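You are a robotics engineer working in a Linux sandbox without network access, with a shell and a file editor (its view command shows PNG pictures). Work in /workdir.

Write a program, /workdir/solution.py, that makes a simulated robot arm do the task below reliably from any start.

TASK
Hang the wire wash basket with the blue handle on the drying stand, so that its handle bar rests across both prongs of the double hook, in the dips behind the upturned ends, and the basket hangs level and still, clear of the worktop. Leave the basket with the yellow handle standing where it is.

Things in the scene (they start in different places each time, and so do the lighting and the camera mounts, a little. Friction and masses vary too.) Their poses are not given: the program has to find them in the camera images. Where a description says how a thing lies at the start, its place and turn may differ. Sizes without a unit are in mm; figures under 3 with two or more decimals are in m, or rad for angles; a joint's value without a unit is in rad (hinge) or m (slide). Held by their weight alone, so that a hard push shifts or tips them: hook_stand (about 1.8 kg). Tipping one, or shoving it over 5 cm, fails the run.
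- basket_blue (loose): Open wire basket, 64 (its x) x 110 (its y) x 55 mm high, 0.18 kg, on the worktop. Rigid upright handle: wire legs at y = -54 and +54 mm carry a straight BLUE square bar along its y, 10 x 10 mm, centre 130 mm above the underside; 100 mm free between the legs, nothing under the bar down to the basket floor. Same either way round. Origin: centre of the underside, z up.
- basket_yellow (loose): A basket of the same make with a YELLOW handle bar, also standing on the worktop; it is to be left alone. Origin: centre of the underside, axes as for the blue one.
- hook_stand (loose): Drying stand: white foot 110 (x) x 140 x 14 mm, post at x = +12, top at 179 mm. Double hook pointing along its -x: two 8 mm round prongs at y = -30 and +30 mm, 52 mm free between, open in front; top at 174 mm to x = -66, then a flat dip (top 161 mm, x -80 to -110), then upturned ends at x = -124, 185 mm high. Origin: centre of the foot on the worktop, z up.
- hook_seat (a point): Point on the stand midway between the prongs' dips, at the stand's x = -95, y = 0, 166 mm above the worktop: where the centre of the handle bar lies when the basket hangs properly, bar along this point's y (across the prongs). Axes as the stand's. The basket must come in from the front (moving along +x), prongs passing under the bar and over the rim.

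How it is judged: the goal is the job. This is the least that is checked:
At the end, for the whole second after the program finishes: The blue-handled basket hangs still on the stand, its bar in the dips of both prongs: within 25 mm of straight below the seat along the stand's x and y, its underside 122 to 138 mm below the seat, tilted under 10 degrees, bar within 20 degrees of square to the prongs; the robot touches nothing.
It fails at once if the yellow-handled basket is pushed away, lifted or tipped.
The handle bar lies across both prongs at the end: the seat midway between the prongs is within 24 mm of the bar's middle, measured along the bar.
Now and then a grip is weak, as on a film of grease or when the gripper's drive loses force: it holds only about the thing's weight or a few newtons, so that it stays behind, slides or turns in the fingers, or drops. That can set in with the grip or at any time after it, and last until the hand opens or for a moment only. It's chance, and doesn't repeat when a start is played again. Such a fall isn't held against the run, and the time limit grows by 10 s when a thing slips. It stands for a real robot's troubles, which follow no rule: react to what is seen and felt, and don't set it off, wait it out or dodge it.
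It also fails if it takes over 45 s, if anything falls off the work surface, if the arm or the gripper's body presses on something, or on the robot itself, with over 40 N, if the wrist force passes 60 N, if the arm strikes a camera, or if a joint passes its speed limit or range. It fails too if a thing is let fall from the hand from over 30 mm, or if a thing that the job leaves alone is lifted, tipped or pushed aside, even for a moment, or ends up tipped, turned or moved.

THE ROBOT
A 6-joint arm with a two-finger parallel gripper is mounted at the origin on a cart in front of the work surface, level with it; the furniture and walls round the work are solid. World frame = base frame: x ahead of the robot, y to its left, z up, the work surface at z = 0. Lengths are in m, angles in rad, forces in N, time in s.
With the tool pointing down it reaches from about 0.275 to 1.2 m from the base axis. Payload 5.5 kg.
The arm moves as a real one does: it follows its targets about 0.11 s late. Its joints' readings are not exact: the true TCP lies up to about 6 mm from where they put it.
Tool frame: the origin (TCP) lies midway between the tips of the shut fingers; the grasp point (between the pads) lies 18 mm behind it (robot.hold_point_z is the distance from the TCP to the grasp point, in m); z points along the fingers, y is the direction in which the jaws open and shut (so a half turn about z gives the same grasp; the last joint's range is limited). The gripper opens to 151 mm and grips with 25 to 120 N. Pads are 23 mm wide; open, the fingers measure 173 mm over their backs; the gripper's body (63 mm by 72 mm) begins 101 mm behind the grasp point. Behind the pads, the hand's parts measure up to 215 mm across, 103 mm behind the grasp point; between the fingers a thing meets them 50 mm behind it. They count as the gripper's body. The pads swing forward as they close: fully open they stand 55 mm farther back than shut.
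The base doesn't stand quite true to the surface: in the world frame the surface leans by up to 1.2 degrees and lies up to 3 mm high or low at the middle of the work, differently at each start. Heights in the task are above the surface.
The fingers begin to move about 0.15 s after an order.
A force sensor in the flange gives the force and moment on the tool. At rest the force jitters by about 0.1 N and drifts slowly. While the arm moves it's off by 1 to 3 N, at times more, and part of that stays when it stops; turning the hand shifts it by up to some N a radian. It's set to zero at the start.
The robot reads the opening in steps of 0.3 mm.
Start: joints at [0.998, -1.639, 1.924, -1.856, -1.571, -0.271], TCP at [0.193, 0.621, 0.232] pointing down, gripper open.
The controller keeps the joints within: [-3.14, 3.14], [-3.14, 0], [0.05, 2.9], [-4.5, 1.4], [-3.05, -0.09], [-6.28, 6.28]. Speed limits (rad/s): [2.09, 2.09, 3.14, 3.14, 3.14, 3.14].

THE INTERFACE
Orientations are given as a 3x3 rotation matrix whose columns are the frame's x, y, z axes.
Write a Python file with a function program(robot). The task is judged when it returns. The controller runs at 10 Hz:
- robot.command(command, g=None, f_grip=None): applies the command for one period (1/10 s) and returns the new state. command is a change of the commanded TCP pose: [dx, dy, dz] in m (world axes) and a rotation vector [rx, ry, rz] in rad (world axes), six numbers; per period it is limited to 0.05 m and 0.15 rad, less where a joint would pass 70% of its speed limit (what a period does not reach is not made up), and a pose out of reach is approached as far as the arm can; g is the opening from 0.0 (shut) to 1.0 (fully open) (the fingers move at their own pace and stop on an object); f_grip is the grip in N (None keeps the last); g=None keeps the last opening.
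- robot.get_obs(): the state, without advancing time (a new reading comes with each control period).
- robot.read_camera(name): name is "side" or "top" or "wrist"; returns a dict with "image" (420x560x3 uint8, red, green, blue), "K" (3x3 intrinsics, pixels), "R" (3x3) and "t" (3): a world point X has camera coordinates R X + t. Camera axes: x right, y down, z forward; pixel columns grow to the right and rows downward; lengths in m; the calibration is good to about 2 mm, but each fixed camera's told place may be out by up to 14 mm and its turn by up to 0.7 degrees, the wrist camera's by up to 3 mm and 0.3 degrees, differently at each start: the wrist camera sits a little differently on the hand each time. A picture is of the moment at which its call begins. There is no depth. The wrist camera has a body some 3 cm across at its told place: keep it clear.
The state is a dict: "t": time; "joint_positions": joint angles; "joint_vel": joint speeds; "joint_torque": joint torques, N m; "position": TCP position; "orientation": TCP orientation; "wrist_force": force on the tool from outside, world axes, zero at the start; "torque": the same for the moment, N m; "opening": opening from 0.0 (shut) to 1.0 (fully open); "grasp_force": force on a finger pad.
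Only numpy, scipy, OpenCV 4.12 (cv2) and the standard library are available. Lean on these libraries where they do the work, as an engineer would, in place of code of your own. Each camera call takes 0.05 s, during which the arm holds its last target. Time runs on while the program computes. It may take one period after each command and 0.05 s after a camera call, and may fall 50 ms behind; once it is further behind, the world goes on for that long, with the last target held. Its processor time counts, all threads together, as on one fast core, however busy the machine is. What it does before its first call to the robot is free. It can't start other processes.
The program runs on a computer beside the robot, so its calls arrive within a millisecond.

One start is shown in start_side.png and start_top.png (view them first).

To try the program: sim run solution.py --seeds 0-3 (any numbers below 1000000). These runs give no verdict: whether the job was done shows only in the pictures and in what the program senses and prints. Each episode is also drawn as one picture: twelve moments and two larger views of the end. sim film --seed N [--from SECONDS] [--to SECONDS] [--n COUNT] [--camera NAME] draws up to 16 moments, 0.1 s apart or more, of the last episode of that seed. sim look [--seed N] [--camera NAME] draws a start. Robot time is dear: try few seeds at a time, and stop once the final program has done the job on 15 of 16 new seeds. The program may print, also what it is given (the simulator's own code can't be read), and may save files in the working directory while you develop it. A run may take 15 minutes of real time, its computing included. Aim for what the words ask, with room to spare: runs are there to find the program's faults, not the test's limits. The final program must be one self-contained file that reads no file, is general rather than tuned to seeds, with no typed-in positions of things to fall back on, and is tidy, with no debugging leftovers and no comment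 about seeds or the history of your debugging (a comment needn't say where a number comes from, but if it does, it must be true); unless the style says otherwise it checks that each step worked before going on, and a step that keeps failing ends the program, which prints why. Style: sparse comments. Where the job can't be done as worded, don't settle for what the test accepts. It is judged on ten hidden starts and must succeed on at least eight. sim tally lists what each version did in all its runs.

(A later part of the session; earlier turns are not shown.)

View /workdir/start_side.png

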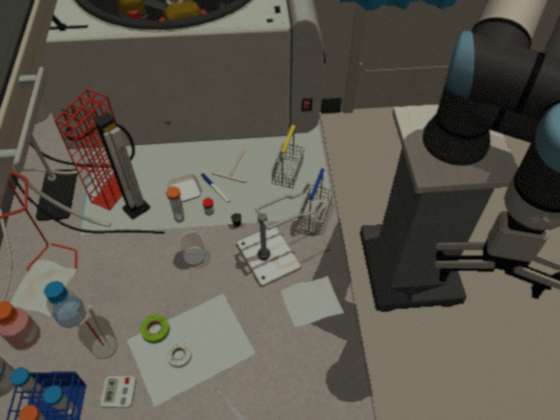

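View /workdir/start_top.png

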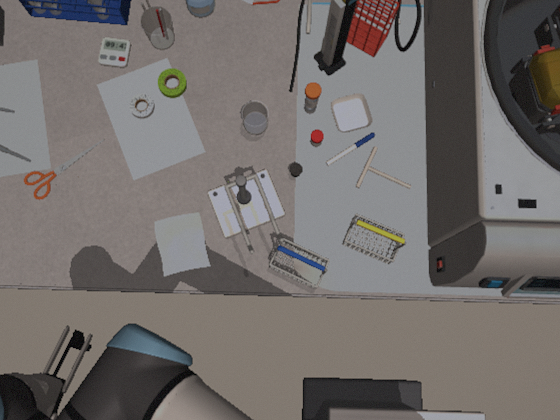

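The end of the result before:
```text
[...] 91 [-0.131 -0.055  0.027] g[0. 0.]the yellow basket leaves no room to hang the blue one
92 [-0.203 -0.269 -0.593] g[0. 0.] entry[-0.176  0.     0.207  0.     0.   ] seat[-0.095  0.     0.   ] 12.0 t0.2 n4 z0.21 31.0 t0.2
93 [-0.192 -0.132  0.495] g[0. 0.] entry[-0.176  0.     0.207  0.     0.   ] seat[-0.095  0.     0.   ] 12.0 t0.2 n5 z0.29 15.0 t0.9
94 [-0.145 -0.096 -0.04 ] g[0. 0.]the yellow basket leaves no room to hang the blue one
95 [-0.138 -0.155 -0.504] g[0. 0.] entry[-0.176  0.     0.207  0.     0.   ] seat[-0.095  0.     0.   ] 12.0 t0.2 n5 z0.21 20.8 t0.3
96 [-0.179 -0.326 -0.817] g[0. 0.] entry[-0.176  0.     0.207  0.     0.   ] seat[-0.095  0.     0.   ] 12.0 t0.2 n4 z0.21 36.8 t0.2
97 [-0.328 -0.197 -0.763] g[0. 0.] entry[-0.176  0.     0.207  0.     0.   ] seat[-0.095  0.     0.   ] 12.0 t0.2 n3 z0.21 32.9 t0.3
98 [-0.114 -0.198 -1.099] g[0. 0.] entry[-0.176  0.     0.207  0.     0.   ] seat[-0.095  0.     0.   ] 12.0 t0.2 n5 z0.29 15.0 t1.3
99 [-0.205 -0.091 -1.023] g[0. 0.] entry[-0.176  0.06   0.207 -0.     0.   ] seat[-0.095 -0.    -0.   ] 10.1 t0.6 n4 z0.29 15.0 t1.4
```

```bash
cd /workdir; for s in 21 45 57 61 74 91 94 47; do sim look --seed $s --camera side >/dev/null; done; python3 -c "
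import cv2,numpy as np,glob
A=[];B=[]
for i,s in enumerate((21,45,57,61,74,91,94,47)):
  a=cv2.imread(f'pics/look_{s-3}.png'); a=cv2.resize(a[130:310,140:360],None,fx=2,fy=2,interpolation=cv2.INTER_CUBIC); a=cv2.convertScaleAbs(a,alpha=1.4); cv2.putText(a,str(s),(5,20),0,.7,(0,0,255),2)
  b=cv2.imread(f'pics/look_{97+i}.png'); b=cv2.resize(b[130:310,170:390],None,fx=2,fy=2,interpolation=cv2.INTER_CUBIC); b=cv2.convertScaleAbs(b,alpha=1.4)
  A.append(np.vstack([a,b]))
cv2.imwrite('m.png',np.vstack([np.hstack(A[:4]),np.hstack(A[4:])]))"
```

View /workdir/m.png

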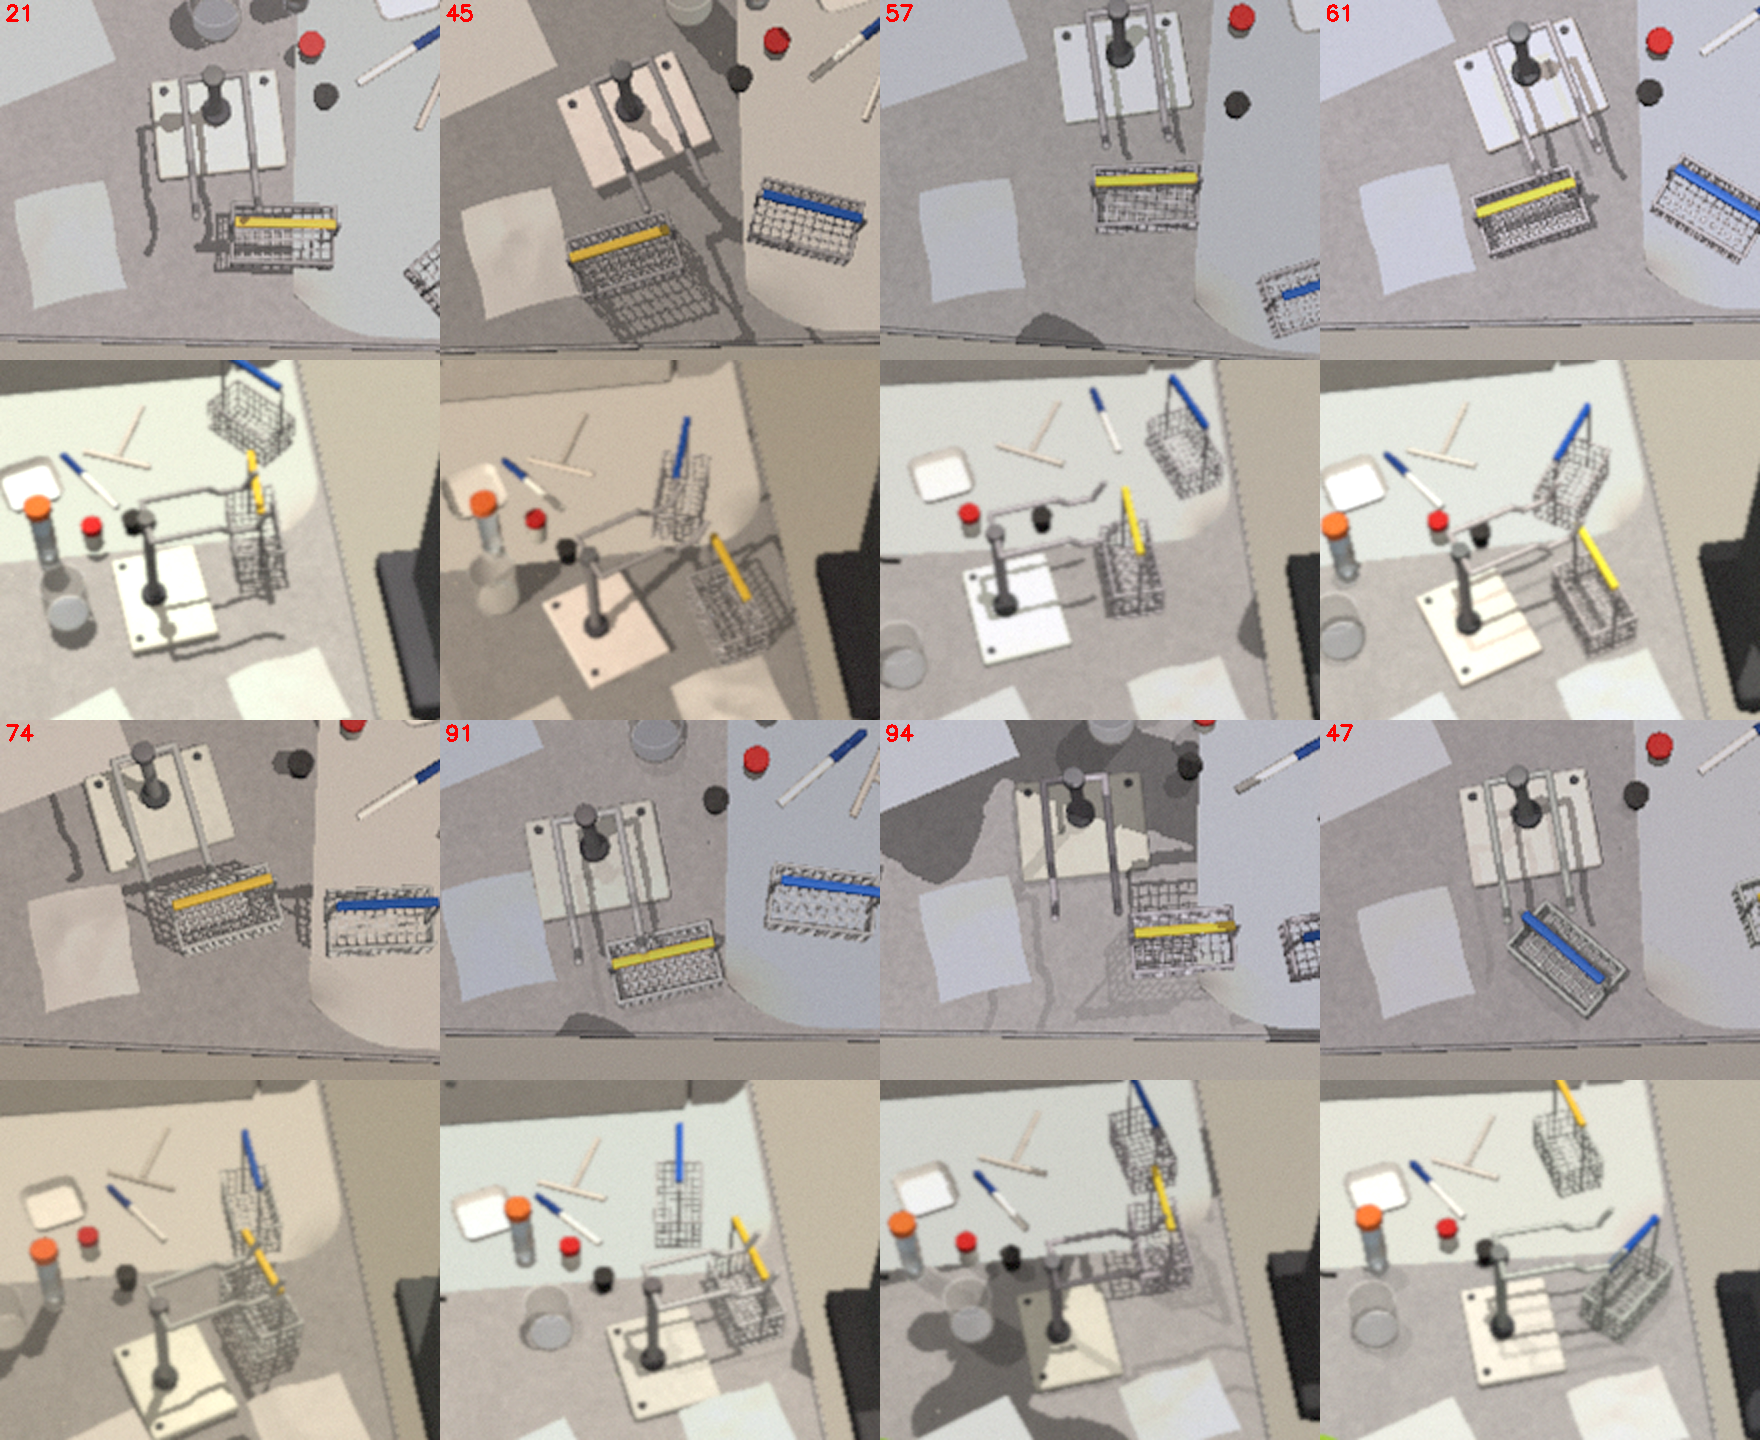

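```bash
cd /workdir; cp solution.py base.py; cat > ctl.py <<'E'


# ---------------------------------------------------------------- motion

class Arm:
    """Moves the hand frame: origin at the grasp point, y along the pads' width, z up the fingers."""

    def __init__(self, robot):
        self.robot = robot
        self.state = robot.get_obs()
        self.tool = pose([0, 0, -abs(robot.hold_point_z)]) @ TOOL_DOWN
        self.target = self.hand

    @property
    def hand(self):
        T = pose(self.state["position"])
        T[:3, :3] = self.state["orientation"]
        return T @ np.linalg.inv(self.tool)

    @property
    def gap(self):
        return self.state["opening"] * STROKE

    def look(self, camera="wrist"):
        return View(self.robot.read_camera(camera))

    def step(self, target, gap=None):
        old, new = self.target @ self.tool, target @ self.tool
        turn = Rotation.from_matrix(new[:3, :3] @ old[:3, :3].T).as_rotvec()
        self.state = self.robot.command(np.r_[new[:3, 3] - old[:3, 3], turn],
                                        g=None if gap is None else gap / STROKE, f_grip=GRIP)
        self.target = target

    def wait(self, periods, gap=None):
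        for _ in range(periods):
            self.step(self.target, gap)

    def follow(self, path, speed, frame=np.eye(4), offset=np.eye(4), gap=None, watch=None):
        """Run along a dense path, slowing at its corners, and stop if something resists."""
        steps = np.diff(path, axis=0) * np.r_[1, 1, 1, 0.25, 0.25, 0.25][:path.shape[1]] + 1e-9
        ds = np.linalg.norm(steps, axis=1)
        bend = np.linalg.norm(np.diff(unit(steps), axis=0), axis=1)
        v = np.minimum(speed, np.r_[0.01, 0.03 / (bend + 0.01), 0.01])
        s = np.r_[0, np.cumsum(ds)]
        v = np.sqrt((v ** 2 + 2 * 0.6 * np.abs(s[:, None] - s)).min(1))
        times = np.r_[0, np.cumsum(2 * ds / (v[1:] + v[:-1]))]
        rest = self.state["wrist_force"]
        for t in np.linspace(0, times[-1], int(times[-1] / 0.1) + 2)[1:]:
            self.step(frame @ to_pose([np.interp(t, times, column) for column in path.T]) @ offset, gap)
            if np.linalg.norm(self.state["wrist_force"] - rest) > 12:
                raise Failure("the hand met something")
            if watch:
                watch()
        self.wait(3)

    def move(self, *targets, speed=0.32, gap=None, watch=None):
        nodes = np.array([to_vector(T) for T in (self.target, *targets)])
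        nodes[:, 3] = np.unwrap(nodes[:, 3])
        self.follow(densify(nodes, 0.004), speed, gap=gap, watch=watch)


# ---------------------------------------------------------------- the job

def overview(arm):
    top = arm.look("top")
    middle = top.on_level([top.K[:2, 2]], 0.0)[0]
    stand, score = search_stand(top, middle, 0.28, np.radians(np.arange(0, 360, 3)))
    bars = [search_bar(top, colour, BAR_Z) for colour in ("blue", "yellow")]
    print("top", score, to_vector(stand), [to_vector(b[0]) for b in bars])
    return stand, bars[0][0], bars[1][0]


def upright(stand, T):
    """A bar's pose for a basket standing on the same surface as the stand."""
    v = to_vector(relative(stand, T))
    return stand @ pose([v[0], v[1], BAR_Z], half_turn(v[3]))


def program(robot):
    np.set_printoptions(precision=4, suppress=True)
    arm = Arm(robot)
    stand, blue, yellow = overview(arm)
    arm.move(stand @ pose([-0.10, -0.02, 0.27]))
    first = arm.look()
    rough = stand
    stand, score = search_stand(first, stand[:3, 3], 0.045, to_vector(stand)[3] + np.radians(np.arange(-6, 6.1, 1.5)))
    arm.move(stand @ pose([-0.14, -0.11, 0.28]))
    views = [first, arm.look()]
    stand, share = fit_stand(views[:1], stand)
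    print(score, share, to_vector(stand))
    stand, share = fit_stand(views, stand)
    print(share, to_vector(stand))
    blue, yellow = (upright(stand, pose(stand[:3, 3] - rough[:3, 3]) @ T) for T in (blue, yellow))
    fine = fit_bar(views, "yellow", yellow)
    print("yellow", to_vector(relative(stand, yellow)), fine is not None and to_vector(relative(stand, fine)))
    if fine is not None: yellow = fine
    arm.move(blue @ pose([0, 0.01, 0.135]), gap=0.06)
    view = arm.look()
    fine = fit_bar([view], "blue", blue)
    print("blue", to_vector(relative(stand, blue)), to_vector(relative(stand, fine)))
    blue = fine
    planner = Planner(relative(stand, yellow))
    grasp = planner.choose_grasp(relative(stand, blue))
    entry = planner.entry()
    start = to_vector(relative(stand, blue))[:5] * [1, 1, 1, 1, 0] + [0, 0, FIRST_LIFT, 0, 0]
    transfer = planner.transfer(start, entry[0])
    print(arm.state["t"], to_vector(grasp), transfer, entry)
    arm.move(blue @ grasp @ pose([0, 0, 0.09]), blue @ grasp @ pose([0, 0, 0.04]), gap=GAP, speed=0.2)
    print("blue2", to_vector(relative(stand, fit_bar([arm.look()], "blue", blue))))
    arm.move(blue @ grasp, speed=0.1)
    print("blue3", to_vector(relative(stand, fit_bar([arm.look()], "blue", blue))))
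    arm.wait(7, 0.0)
    arm.look()
    arm.move(stand @ to_pose(start) @ grasp)
    held = fit_bar([arm.look()], "blue", arm.hand @ np.linalg.inv(grasp), sigma=(.003,.003,.003,.01,.002,.03), reach=0.01)
    print("held", arm.gap, held is not None and to_vector(relative(arm.hand, held)))
    for nodes in (transfer, np.vstack([entry[:-2], entry[-1] + [0, 0, 0.008, 0, 0]])):
        path = densify(nodes, 0.004)
        arm.follow(path, np.clip(7 * planner.room(path), 0.04, 0.2), stand, grasp)
        arm.look()
    arm.look("side")
    rest = arm.state["wrist_force"][2]
    for k in range(20):
        arm.step(pose([0, 0, -0.0008]) @ arm.target)
        f = arm.state["wrist_force"][2] - rest
        print(round(relative(stand, arm.hand)[2, 3], 4), round(f, 2), end="; ")
        if f > 2.5: break
    arm.wait(2)
    print(arm.state["wrist_force"][2] - rest)
    arm.wait(6, GAP)
    arm.move(arm.target @ pose([0, 0, 0.09]), speed=0.12)
    end = fit_bar([arm.look()], "blue", stand @ pose(SEAT), sigma=(1,1,.01,1,.002,.02))
    print("end", to_vector(relative(stand, end)))
E
cat > wrap.py <<'E'

_program = program
def program(robot):
    import pickle, os, time
    log={'shots':[], 'obs':[]}
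    class R:
        hold_point_z=robot.hold_point_z
        def get_obs(s): return robot.get_obs()
        def command(s,c,g=None,f_grip=None):
            o=robot.command(c,g=g,f_grip=f_grip); log['obs'].append(o); return o
        def read_camera(s,n):
            c=robot.read_camera(n); log['shots'].append(dict(c,name=n,o=robot.get_obs())); return c
    try: _program(R())
    finally:
        f="d/r%d.pkl"%int(time.time()*1000%1e8); print(f); pickle.dump(log,open(f,"wb"))
E
cat base.py ctl.py wrap.py > dev.py; sim run dev.py --seeds 10
```

```text
seed 10: ran (18.15 s, 0.45 s of it while the program computed)
  peaks (forces smoothed over 0.04 s; joint_speed as a share of its limit): {'wrist_N': 12.96, 'joint_speed': 0.26}
  printed:
    top 0.5405316 [0.6448 0.3903 0.     0.1571 0.     0.    ] [array([0.5732, 0.1907, 0.13  , 0.2755, 0.    , 0.    ]), array([ 0.5105,  0.0467,  0.13  , -0.42  ,  0.    ,  0.    ])]
    0.5179681 0.8933333333333333 [ 0.6492  0.38   -0.      0.1558  0.0106  0.0103]
    0.7233333333333334 [ 0.6483  0.3799 -0.0007  0.1547  0.0161  0.012 ]
    yellow [-0.1877 -0.3173  0.13   -0.5745  0.      0.    ] False
    blue [-0.1036 -0.1847  0.13    0.121   0.      0.    ] [-0.1029 -0.1877  0.1291  0.1295  0.0001  0.0002]
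    5.125 [0. 0. 0. 0. 0. 0.] [[-0.1029 -0.1877  0.1411  0.1295  0.    ]
     [-0.1029 -0.1877  0.207   0.1295  0.    ]
     [-0.225  -0.0938  0.207   0.0648  0.    ]
     [-0.176   0.      0.207   0.      0.    ]] [[-0.176  0.     0.207  0.     0.   ]
     [-0.15   0.     0.207  0.     0.   ]
     [-0.125  0.     0.207  0.     0.   ]
     [-0.1    0.     0.203  0.     0.   ]
     [-0.095  0.     0.178  0.     0.   ]
     [-0.095  0.     0.166  0.     0.   ]]
    blue2 [-0.1027 -0.1876  0.1272  0.1256  0.0001  0.0006]
    blue3 [-0.1027 -0.1877  0.1267  0.1252  0.0001  0.0008]
    held 0.006563693633952255 [-0.0016 -0.0001 -0.0022 -0.0045  0.0001  0.004 ]
    0.1737 0.04; 0.173 0.25; 0.1722 -0.25; 0.1714 -0.09; 0.1706 0.07; 0.1698 -0.08; 0.169 -0.53; 0.1682 -0.28; 0.1674 -0.5; 0.1666 -0.6; 0.1658 -0.48; 0.165 -0.43; 0.1646 9.35; 13.605000164305284
    end [-0.0963 -0.0003  0.1599 -0.0024  0.0001 -0.0015]
    d/r17793380.pkl
seed 10 drawn, picture: /workdir/pics/film_4_10.png
1 run
```

```bash
cd /workdir; cat > show.py <<'E'
import pickle,sys,cv2,numpy as np
L=pickle.load(open(sys.argv[1],'rb')); S=L['shots']
idx=eval(sys.argv[2]) if len(sys.argv)>2 else range(len(S))
im=[]
for i in idx:
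    a=S[i]['image'][...,::-1].copy(); cv2.putText(a,f"{i} t={S[i]['o']['t']:.1f}",(5,20),0,.7,(0,0,255),2); im.append(a)
while len(im)%3: im.append(im[0]*0)
cv2.imwrite('m.png',np.vstack([np.hstack(im[i:i+3]) for i in range(0,len(im),3)]))
E
python3 show.py d/r17793380.pkl; python3 -c "
import pickle,numpy as np
np.set_printoptions(precision=3,suppress=True)
for o in pickle.load(open('d/r17793380.pkl','rb'))['obs'][60:]: print(round(o['t'],2),o['position'],o['wrist_force'],round(o['opening']*151,1),round(o['grasp_force'],1))"
```

View /workdir/m.png

View /workdir/pics/film_4_10.png

```text
6.8 [0.578 0.177 0.138] [ 0.323 -1.084  0.26 ] 34.0 0.0
6.9 [0.578 0.177 0.13 ] [-0.653 -0.936  0.357] 34.0 0.0
7.0 [0.578 0.177 0.121] [-0.207 -0.586 -0.163] 34.0 0.0
7.1 [0.577 0.178 0.114] [-0.655 -1.062 -1.078] 34.0 0.0
7.2 [0.577 0.178 0.11 ] [ 0.004 -0.779 -1.163] 34.0 0.0
7.3 [0.577 0.178 0.11 ] [-0.256 -0.872  0.148] 34.0 0.0
7.4 [0.577 0.178 0.11 ] [-0.055 -0.626  0.699] 34.0 0.0
7.55 [0.577 0.178 0.11 ] [ 0.043 -0.888  0.595] 34.0 0.0
7.65 [0.577 0.178 0.11 ] [-0.277 -0.614  0.402] 27.7 0.0
7.75 [0.577 0.178 0.11 ] [-0.303 -0.926  0.418] 11.7 0.0
7.85 [0.578 0.178 0.11 ] [ 0.365 -0.4    3.746] 6.6 61.1
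7.95 [0.578 0.178 0.11 ] [ 0.504 -0.102  3.401] 6.6 61.1
8.05 [0.578 0.178 0.11 ] [ 0.242 -0.339  3.399] 6.6 61.1
8.15 [0.578 0.178 0.11 ] [ 0.308 -0.519  3.302] 6.6 61.1
8.3 [0.578 0.178 0.11 ] [ 0.349 -0.548 -2.022] 6.6 60.3
8.4 [0.577 0.178 0.113] [-0.407 -0.646 -2.886] 6.6 60.3
8.5 [0.577 0.178 0.118] [-0.169 -1.292 -2.224] 6.6 60.3
8.6 [0.578 0.177 0.121] [-0.409 -0.926 -0.954] 6.6 60.3
8.7 [0.578 0.177 0.122] [-0.612 -1.083 -1.771] 6.6 60.3
8.8 [0.577 0.177 0.122] [-0.849 -1.335 -1.849] 6.6 60.3
8.95 [0.577 0.177 0.122] [-0.754 -1.072 -2.942] 6.6 60.3
9.05 [0.577 0.177 0.126] [-0.266 -1.013 -3.622] 6.6 60.3
9.15 [0.577 0.177 0.136] [-0.395 -0.342 -3.414] 6.6 60.3
9.25 [0.578 0.177 0.151] [-0.166 -1.132 -2.619] 6.6 60.3
9.35 [0.579 0.177 0.167] [ 0.095 -1.273 -2.048] 6.6 60.3
9.45 [0.579 0.177 0.179] [-0.33  -0.813 -1.48 ] 6.6 60.3
9.55 [0.578 0.177 0.186] [-0.249 -0.903 -1.736] 6.6 60.3
9.65 [0.575 0.179 0.187] [ 0.462 -0.745 -2.345] 6.6 60.3
9.75 [0.566 0.184 0.188] [ 1.064 -1.894 -1.832] 6.6 60.3
9.85 [0.553 0.191 0.188] [-0.108 -1.252 -1.747] 6.6 60.3
9.95 [0.537 0.2   0.188] [-0.029 -0.971 -2.225] 6.6 60.3
10.05 [0.52  0.209 0.189] [-1.205 -0.841 -2.931] 6.6 60.3
10.15 [0.502 0.219 0.189] [-0.139 -1.572 -2.123] 6.6 60.3
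10.25 [0.485 0.228 0.19 ] [-0.881 -2.153 -1.869] 6.6 60.3
10.35 [0.469 0.237 0.19 ] [-0.81  -0.542 -2.612] 6.6 60.3
10.45 [0.456 0.244 0.19 ] [-0.596 -1.312 -3.359] 6.6 60.3
10.55 [0.448 0.249 0.19 ] [-1.266 -0.795 -2.466] 6.6 60.3
10.65 [0.445 0.252 0.191] [-1.585 -1.7   -2.359] 6.6 60.3
10.75 [0.446 0.259 0.191] [-1.254 -2.972 -0.377] 6.6 60.3
10.85 [0.45  0.271 0.191] [-1.497 -2.326 -2.176] 6.6 60.3
10.95 [0.456 0.287 0.191] [ 0.581 -0.636 -3.032] 6.6 60.3
11.05 [0.462 0.305 0.191] [-0.918 -0.836 -2.691] 6.6 60.3
11.15 [0.468 0.323 0.191] [ 0.403 -0.706 -2.068] 6.6 60.3
11.25 [0.473 0.337 0.191] [-0.557  0.247 -2.362] 6.6 60.3
11.35 [0.476 0.346 0.191] [ 0.065  0.033 -1.991] 6.6 60.3
11.45 [0.477 0.35  0.191] [ 0.151 -0.273 -2.674] 6.6 60.3
11.55 [0.478 0.351 0.191] [ 0.047 -0.746 -2.045] 6.6 60.3
11.65 [0.478 0.351 0.191] [-0.123 -1.534 -1.862] 6.6 60.3
11.8 [0.478 0.351 0.191] [-0.816 -1.069 -2.241] 6.6 60.3
11.9 [0.482 0.352 0.191] [-1.973 -1.03  -2.456] 6.6 60.3
12.0 [0.49  0.353 0.191] [-0.877 -1.492 -2.209] 6.6 60.3
12.1 [0.502 0.355 0.191] [ 0.272 -1.168 -2.217] 6.6 60.3
12.2 [0.513 0.356 0.19 ] [ 0.171 -1.646 -1.742] 6.6 60.3
12.3 [0.523 0.358 0.19 ] [-0.267 -1.303 -2.774] 6.6 60.3
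12.4 [0.533 0.36  0.189] [-0.663 -1.322 -1.099] 6.6 60.3
12.5 [0.542 0.361 0.187] [-0.601 -0.716 -1.624] 6.6 60.3
12.6 [0.549 0.362 0.186] [ 0.667 -0.094 -1.827] 6.6 60.3
12.7 [0.553 0.363 0.183] [ 0.578 -0.947 -0.842] 6.6 60.3
12.8 [0.554 0.363 0.177] [ 0.432 -0.482 -1.321] 6.6 60.3
12.9 [0.555 0.363 0.168] [-0.005 -0.173 -1.98 ] 6.6 60.3
13.0 [0.556 0.364 0.161] [-0.311 -0.862 -3.107] 6.6 60.3
13.1 [0.557 0.364 0.157] [-0.499 -0.434 -2.898] 6.6 60.3
13.2 [0.557 0.364 0.156] [-0.53  -0.452 -1.583] 6.6 60.3
13.3 [0.557 0.364 0.156] [-0.454 -0.322 -1.543] 6.6 60.3
13.5 [0.557 0.364 0.156] [-0.404 -0.356 -1.504] 6.6 60.3
13.6 [0.557 0.364 0.156] [-0.167 -0.761 -1.296] 6.6 60.3
13.7 [0.557 0.364 0.155] [-0.628 -0.367 -1.796] 6.6 60.3
13.8 [0.557 0.364 0.154] [-0.271 -0.889 -1.628] 6.6 60.3
13.9 [0.557 0.364 0.153] [ 0.1   -0.704 -1.478] 6.6 60.3
14.0 [0.557 0.364 0.153] [ 0.076 -0.617 -1.624] 6.6 60.3
14.1 [0.557 0.364 0.152] [ 0.03  -0.704 -2.077] 6.6 60.3
14.2 [0.557 0.364 0.151] [-0.287 -0.61  -1.827] 6.6 60.3
14.3 [0.557 0.364 0.15 ] [-0.458 -0.02  -2.045] 6.6 60.3
14.4 [0.557 0.364 0.149] [-0.879 -0.302 -2.143] 6.6 60.3
14.5 [0.557 0.364 0.149] [-0.641 -0.811 -2.019] 6.6 60.3
14.6 [0.557 0.364 0.148] [-0.419 -0.768 -1.971] 6.6 60.3
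14.7 [0.557 0.364 0.147] [-3.109 -1.36   7.812] 6.6 61.9
14.8 [0.558 0.364 0.147] [-4.01  -1.647 12.301] 6.6 62.7
14.9 [0.558 0.364 0.147] [-3.741 -1.615 12.062] 6.6 62.7
15.0 [0.558 0.364 0.147] [-3.752 -1.644 11.943] 6.6 62.7
15.1 [0.557 0.364 0.147] [ 0.12  -0.166 -0.427] 13.1 0.0
15.2 [0.557 0.364 0.146] [-0.193 -0.276 -0.04 ] 29.1 0.0
15.3 [0.557 0.364 0.146] [-0.43  -0.145 -0.172] 34.0 0.0
15.4 [0.557 0.364 0.146] [-0.176 -0.06  -0.185] 34.0 0.0
15.5 [0.557 0.364 0.146] [-0.249 -0.214 -0.203] 34.0 0.0
15.6 [0.557 0.364 0.147] [-0.148 -0.361 -0.833] 34.0 0.0
15.7 [0.557 0.364 0.151] [-0.398 -0.944 -1.054] 34.0 0.0
15.8 [0.557 0.364 0.159] [ 0.209 -0.768 -1.285] 34.0 0.0
15.9 [0.558 0.364 0.169] [-0.794 -1.227 -0.55 ] 34.0 0.0
16.0 [0.558 0.364 0.18 ] [-0.162 -1.035  0.613] 34.0 0.0
16.1 [0.558 0.363 0.191] [ 0.351 -1.391  0.168] 34.0 0.0
16.2 [0.558 0.363 0.202] [ 0.268 -1.288 -0.216] 34.0 0.0
16.3 [0.558 0.363 0.213] [-0.031 -0.428 -0.654] 34.0 0.0
16.4 [0.559 0.363 0.224] [ 0.093 -0.392  0.256] 34.0 0.0
16.5 [0.559 0.363 0.232] [ 0.406 -0.626  0.511] 34.0 0.0
16.6 [0.559 0.363 0.236] [-0.033 -0.767  0.554] 34.0 0.0
16.7 [0.559 0.363 0.236] [-0.275 -0.76  -0.044] 34.0 0.0
16.8 [0.559 0.363 0.236] [-0.199 -0.722  0.039] 34.0 0.0
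```

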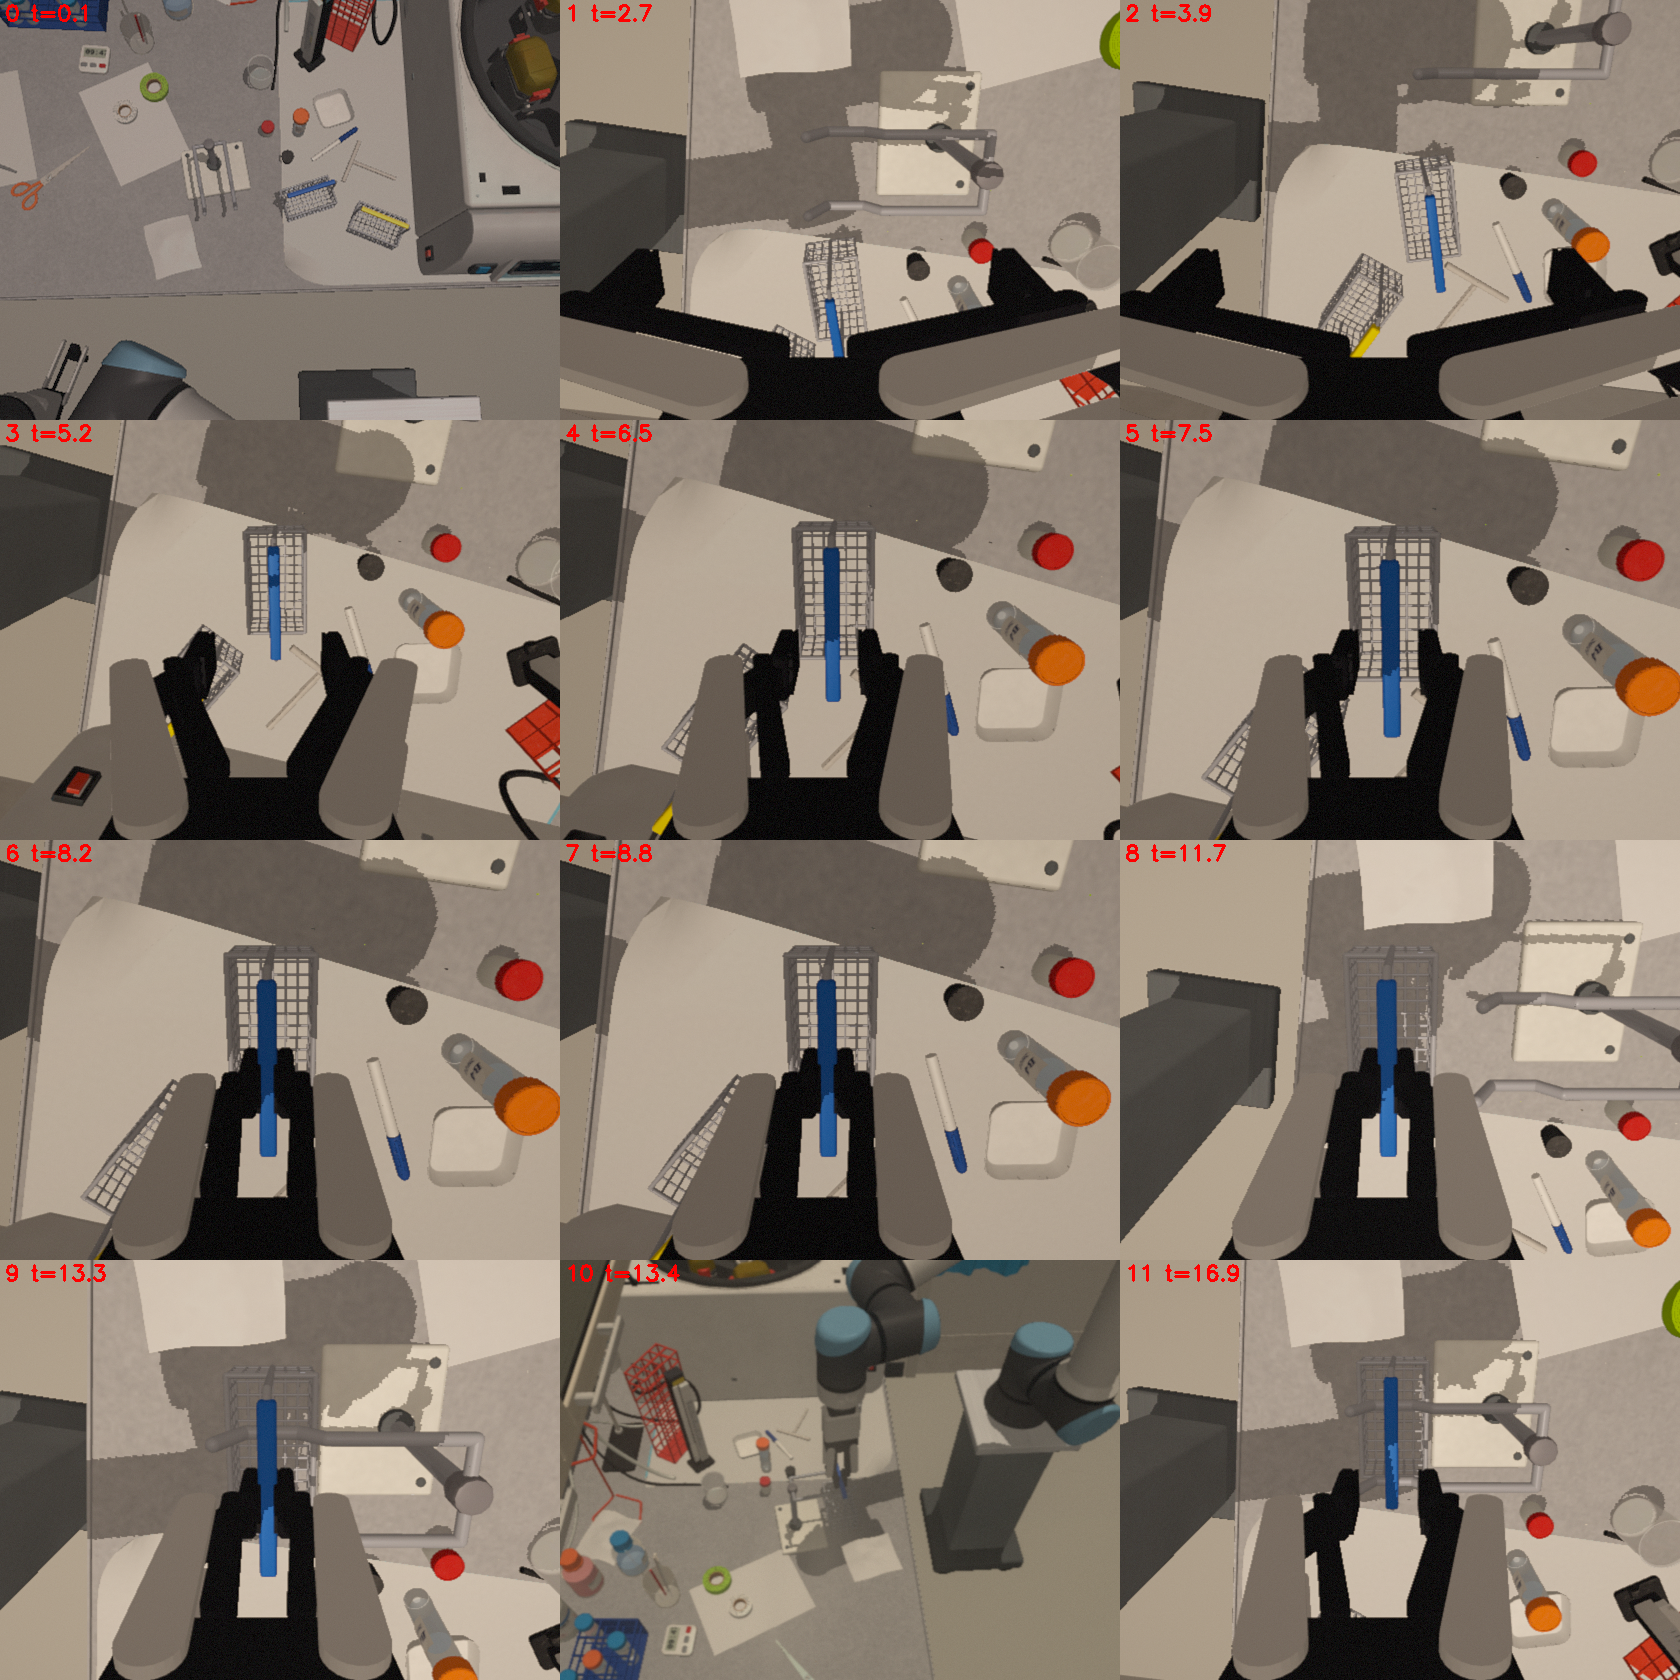

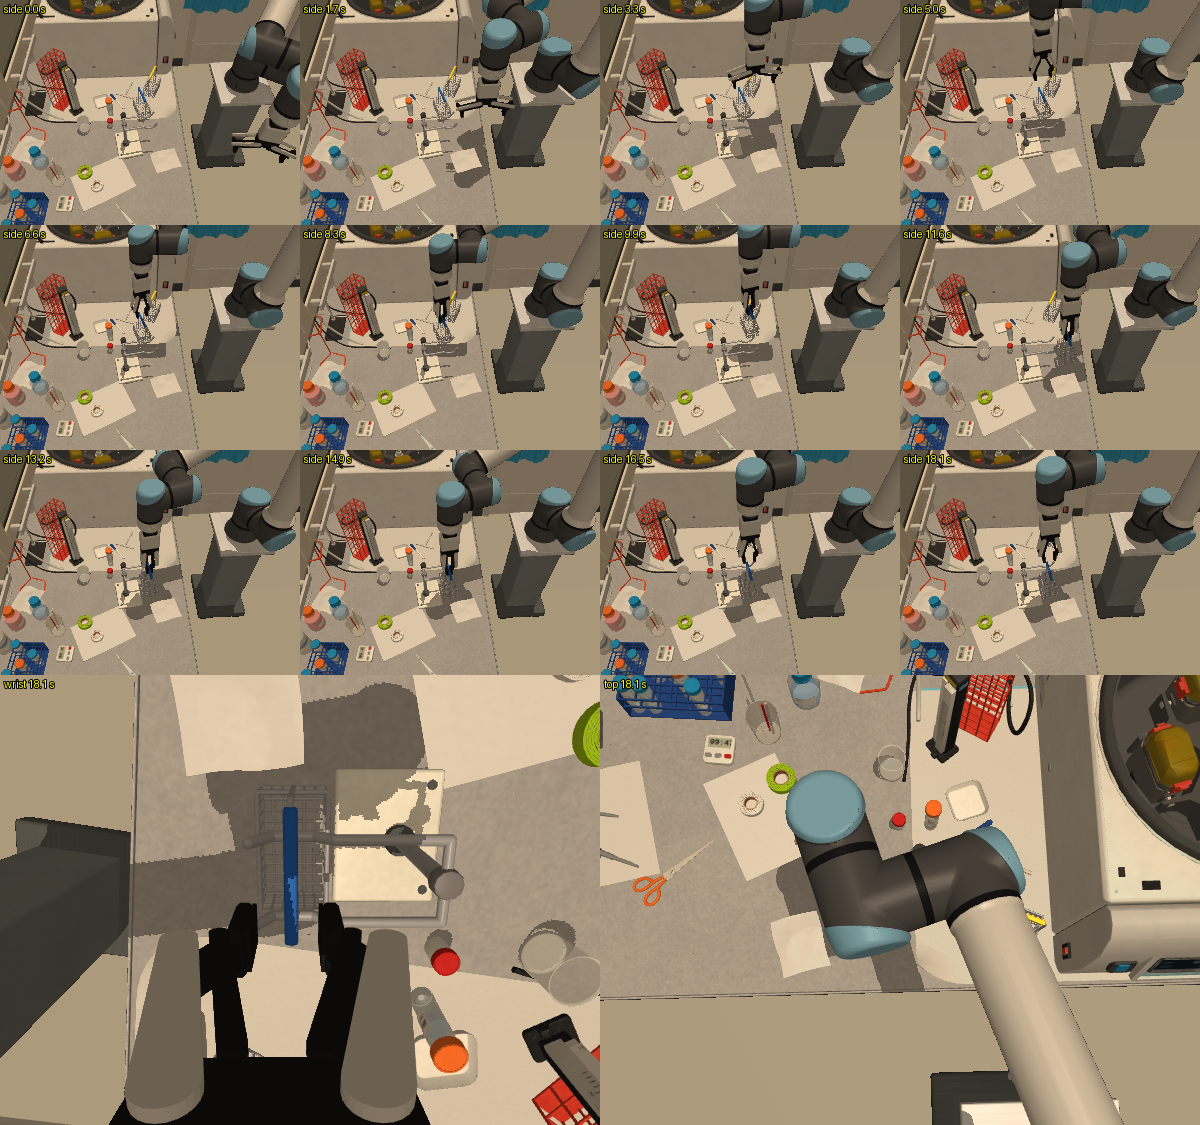

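```bash
cd /workdir; cat > t4.py <<'E'
import base as S
from base import *
import pickle,time
np.set_printoptions(precision=4,suppress=True,linewidth=150)
L=pickle.load(open('d/r17793380.pkl','rb'))['shots']; V=[View(c) for c in L]
st=to_pose([0.6483,0.3799,-0.0007,0.1547,0.0161,0.012])
for idx in ([1],[8],[9],[11],[1,2],[1,8,9,11],[1,2,8,9,11]):
    T,sh=fit_stand([V[i] for i in idx],st); print(idx,round(sh,2),apply(T,SEAT),to_vector(T))
st=fit_stand([V[i] for i in (1,2,8,9,11)],st)[0]
b=st@pose([-.1028,-.1877,.13],.126)
print('stereo',to_vector(relative(st,fit_bar([V[i] for i in (2,3,4,5)],'blue',b,sigma=(1,1,1,1,.002,.005)))))
C=S.BAR_CORNERS.copy()
for hl,w in ((.05,.005),(.0495,.005),(.05,.0046),(.0495,.0046),(.05,.0043)):
    S.BAR_CORNERS=np.sign(C)*[w,hl,w]
    t=time.time(); print(hl,w,np.array([to_vector(relative(st,fit_bar([V[i]],'blue',g,sigma=(1,1,1,1,.002,.005))))[2] for i,g in ((2,b),(3,b),(4,b),(5,b),(11,st@pose(SEAT)))]),time.time()-t)
S.BAR_CORNERS=C
c=pickle.load(open('d/p1.pkl','rb'))[1]; im=[]
for sd in (71,18,36,40,67,78):
    v=View(dict(c,image=cv2.imread(f'pics/look_{sd-3}.png')[...,::-1].copy())); a=v.image.copy()
    for col in HUES:
        a[v.tint(col)>.5]=(255,0,255)
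        for k,T in enumerate(search_bar(v,col,.13)): cv2.circle(a,tuple(np.int32(v.project(T[:3,3]))),12+3*k,(0,255,0),1)
    im.append(a)
cv2.imwrite('m.png',np.vstack([np.hstack(im[:3]),np.hstack(im[3:])])[...,::-1])
v=View(dict(c,image=cv2.imread(f'pics/look_68.png')[...,::-1].copy()))
cv2.imwrite('m2.png',np.hstack([cv2.resize(V[7].image[120:330,230:310,::-1],None,fx=4,fy=4),cv2.resize(v.image[140:350,220:440,::-1],None,fx=4,fy=4)]))
E
python3 t4.py
```

View /workdir/m.png

View /workdir/m2.png

```text
[1] 0.89 [0.5574 0.3638 0.1669] [ 0.6492  0.3799 -0.      0.1556  0.0106  0.0103]
[8] 0.79 [0.5575 0.3645 0.167 ] [ 0.6484  0.3804 -0.0006  0.1553  0.0165  0.0097]
[9] 0.78 [0.5578 0.3639 0.167 ] [ 0.6494  0.3803 -0.0001  0.1543  0.0121  0.0128]
[11] 0.84 [0.5579 0.3636 0.1662] [ 0.6493  0.3803 -0.001   0.155   0.0127  0.0143]
[1, 2] 0.72 [0.5573 0.3637 0.1668] [ 0.6482  0.3799 -0.0007  0.1546  0.0161  0.012 ]
[1, 8, 9, 11] 0.85 [0.5583 0.3638 0.1656] [ 0.6491  0.3803 -0.0019  0.1523  0.0162  0.0153]
[1, 2, 8, 9, 11] 0.78 [0.5582 0.3638 0.1658] [ 0.6489  0.3803 -0.0018  0.1523  0.0173  0.0149]
stereo [-0.1031 -0.1883  0.1266  0.1322 -0.     -0.0007]
0.05 0.005 [0.13   0.124  0.1276 0.1278 0.1608] 0.6326570510864258
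0.0495 0.005 [0.13   0.1272 0.1299 0.1298 0.1632] 0.5640544891357422
0.05 0.0046 [0.13   0.1256 0.1289 0.1288 0.1632] 0.5009629726409912
0.0495 0.0046 [0.13   0.1286 0.1315 0.1307 0.1659] 0.4984309673309326
0.05 0.0043 [0.13   0.127  0.1305 0.1298 0.1643] 0.48355960845947266
```

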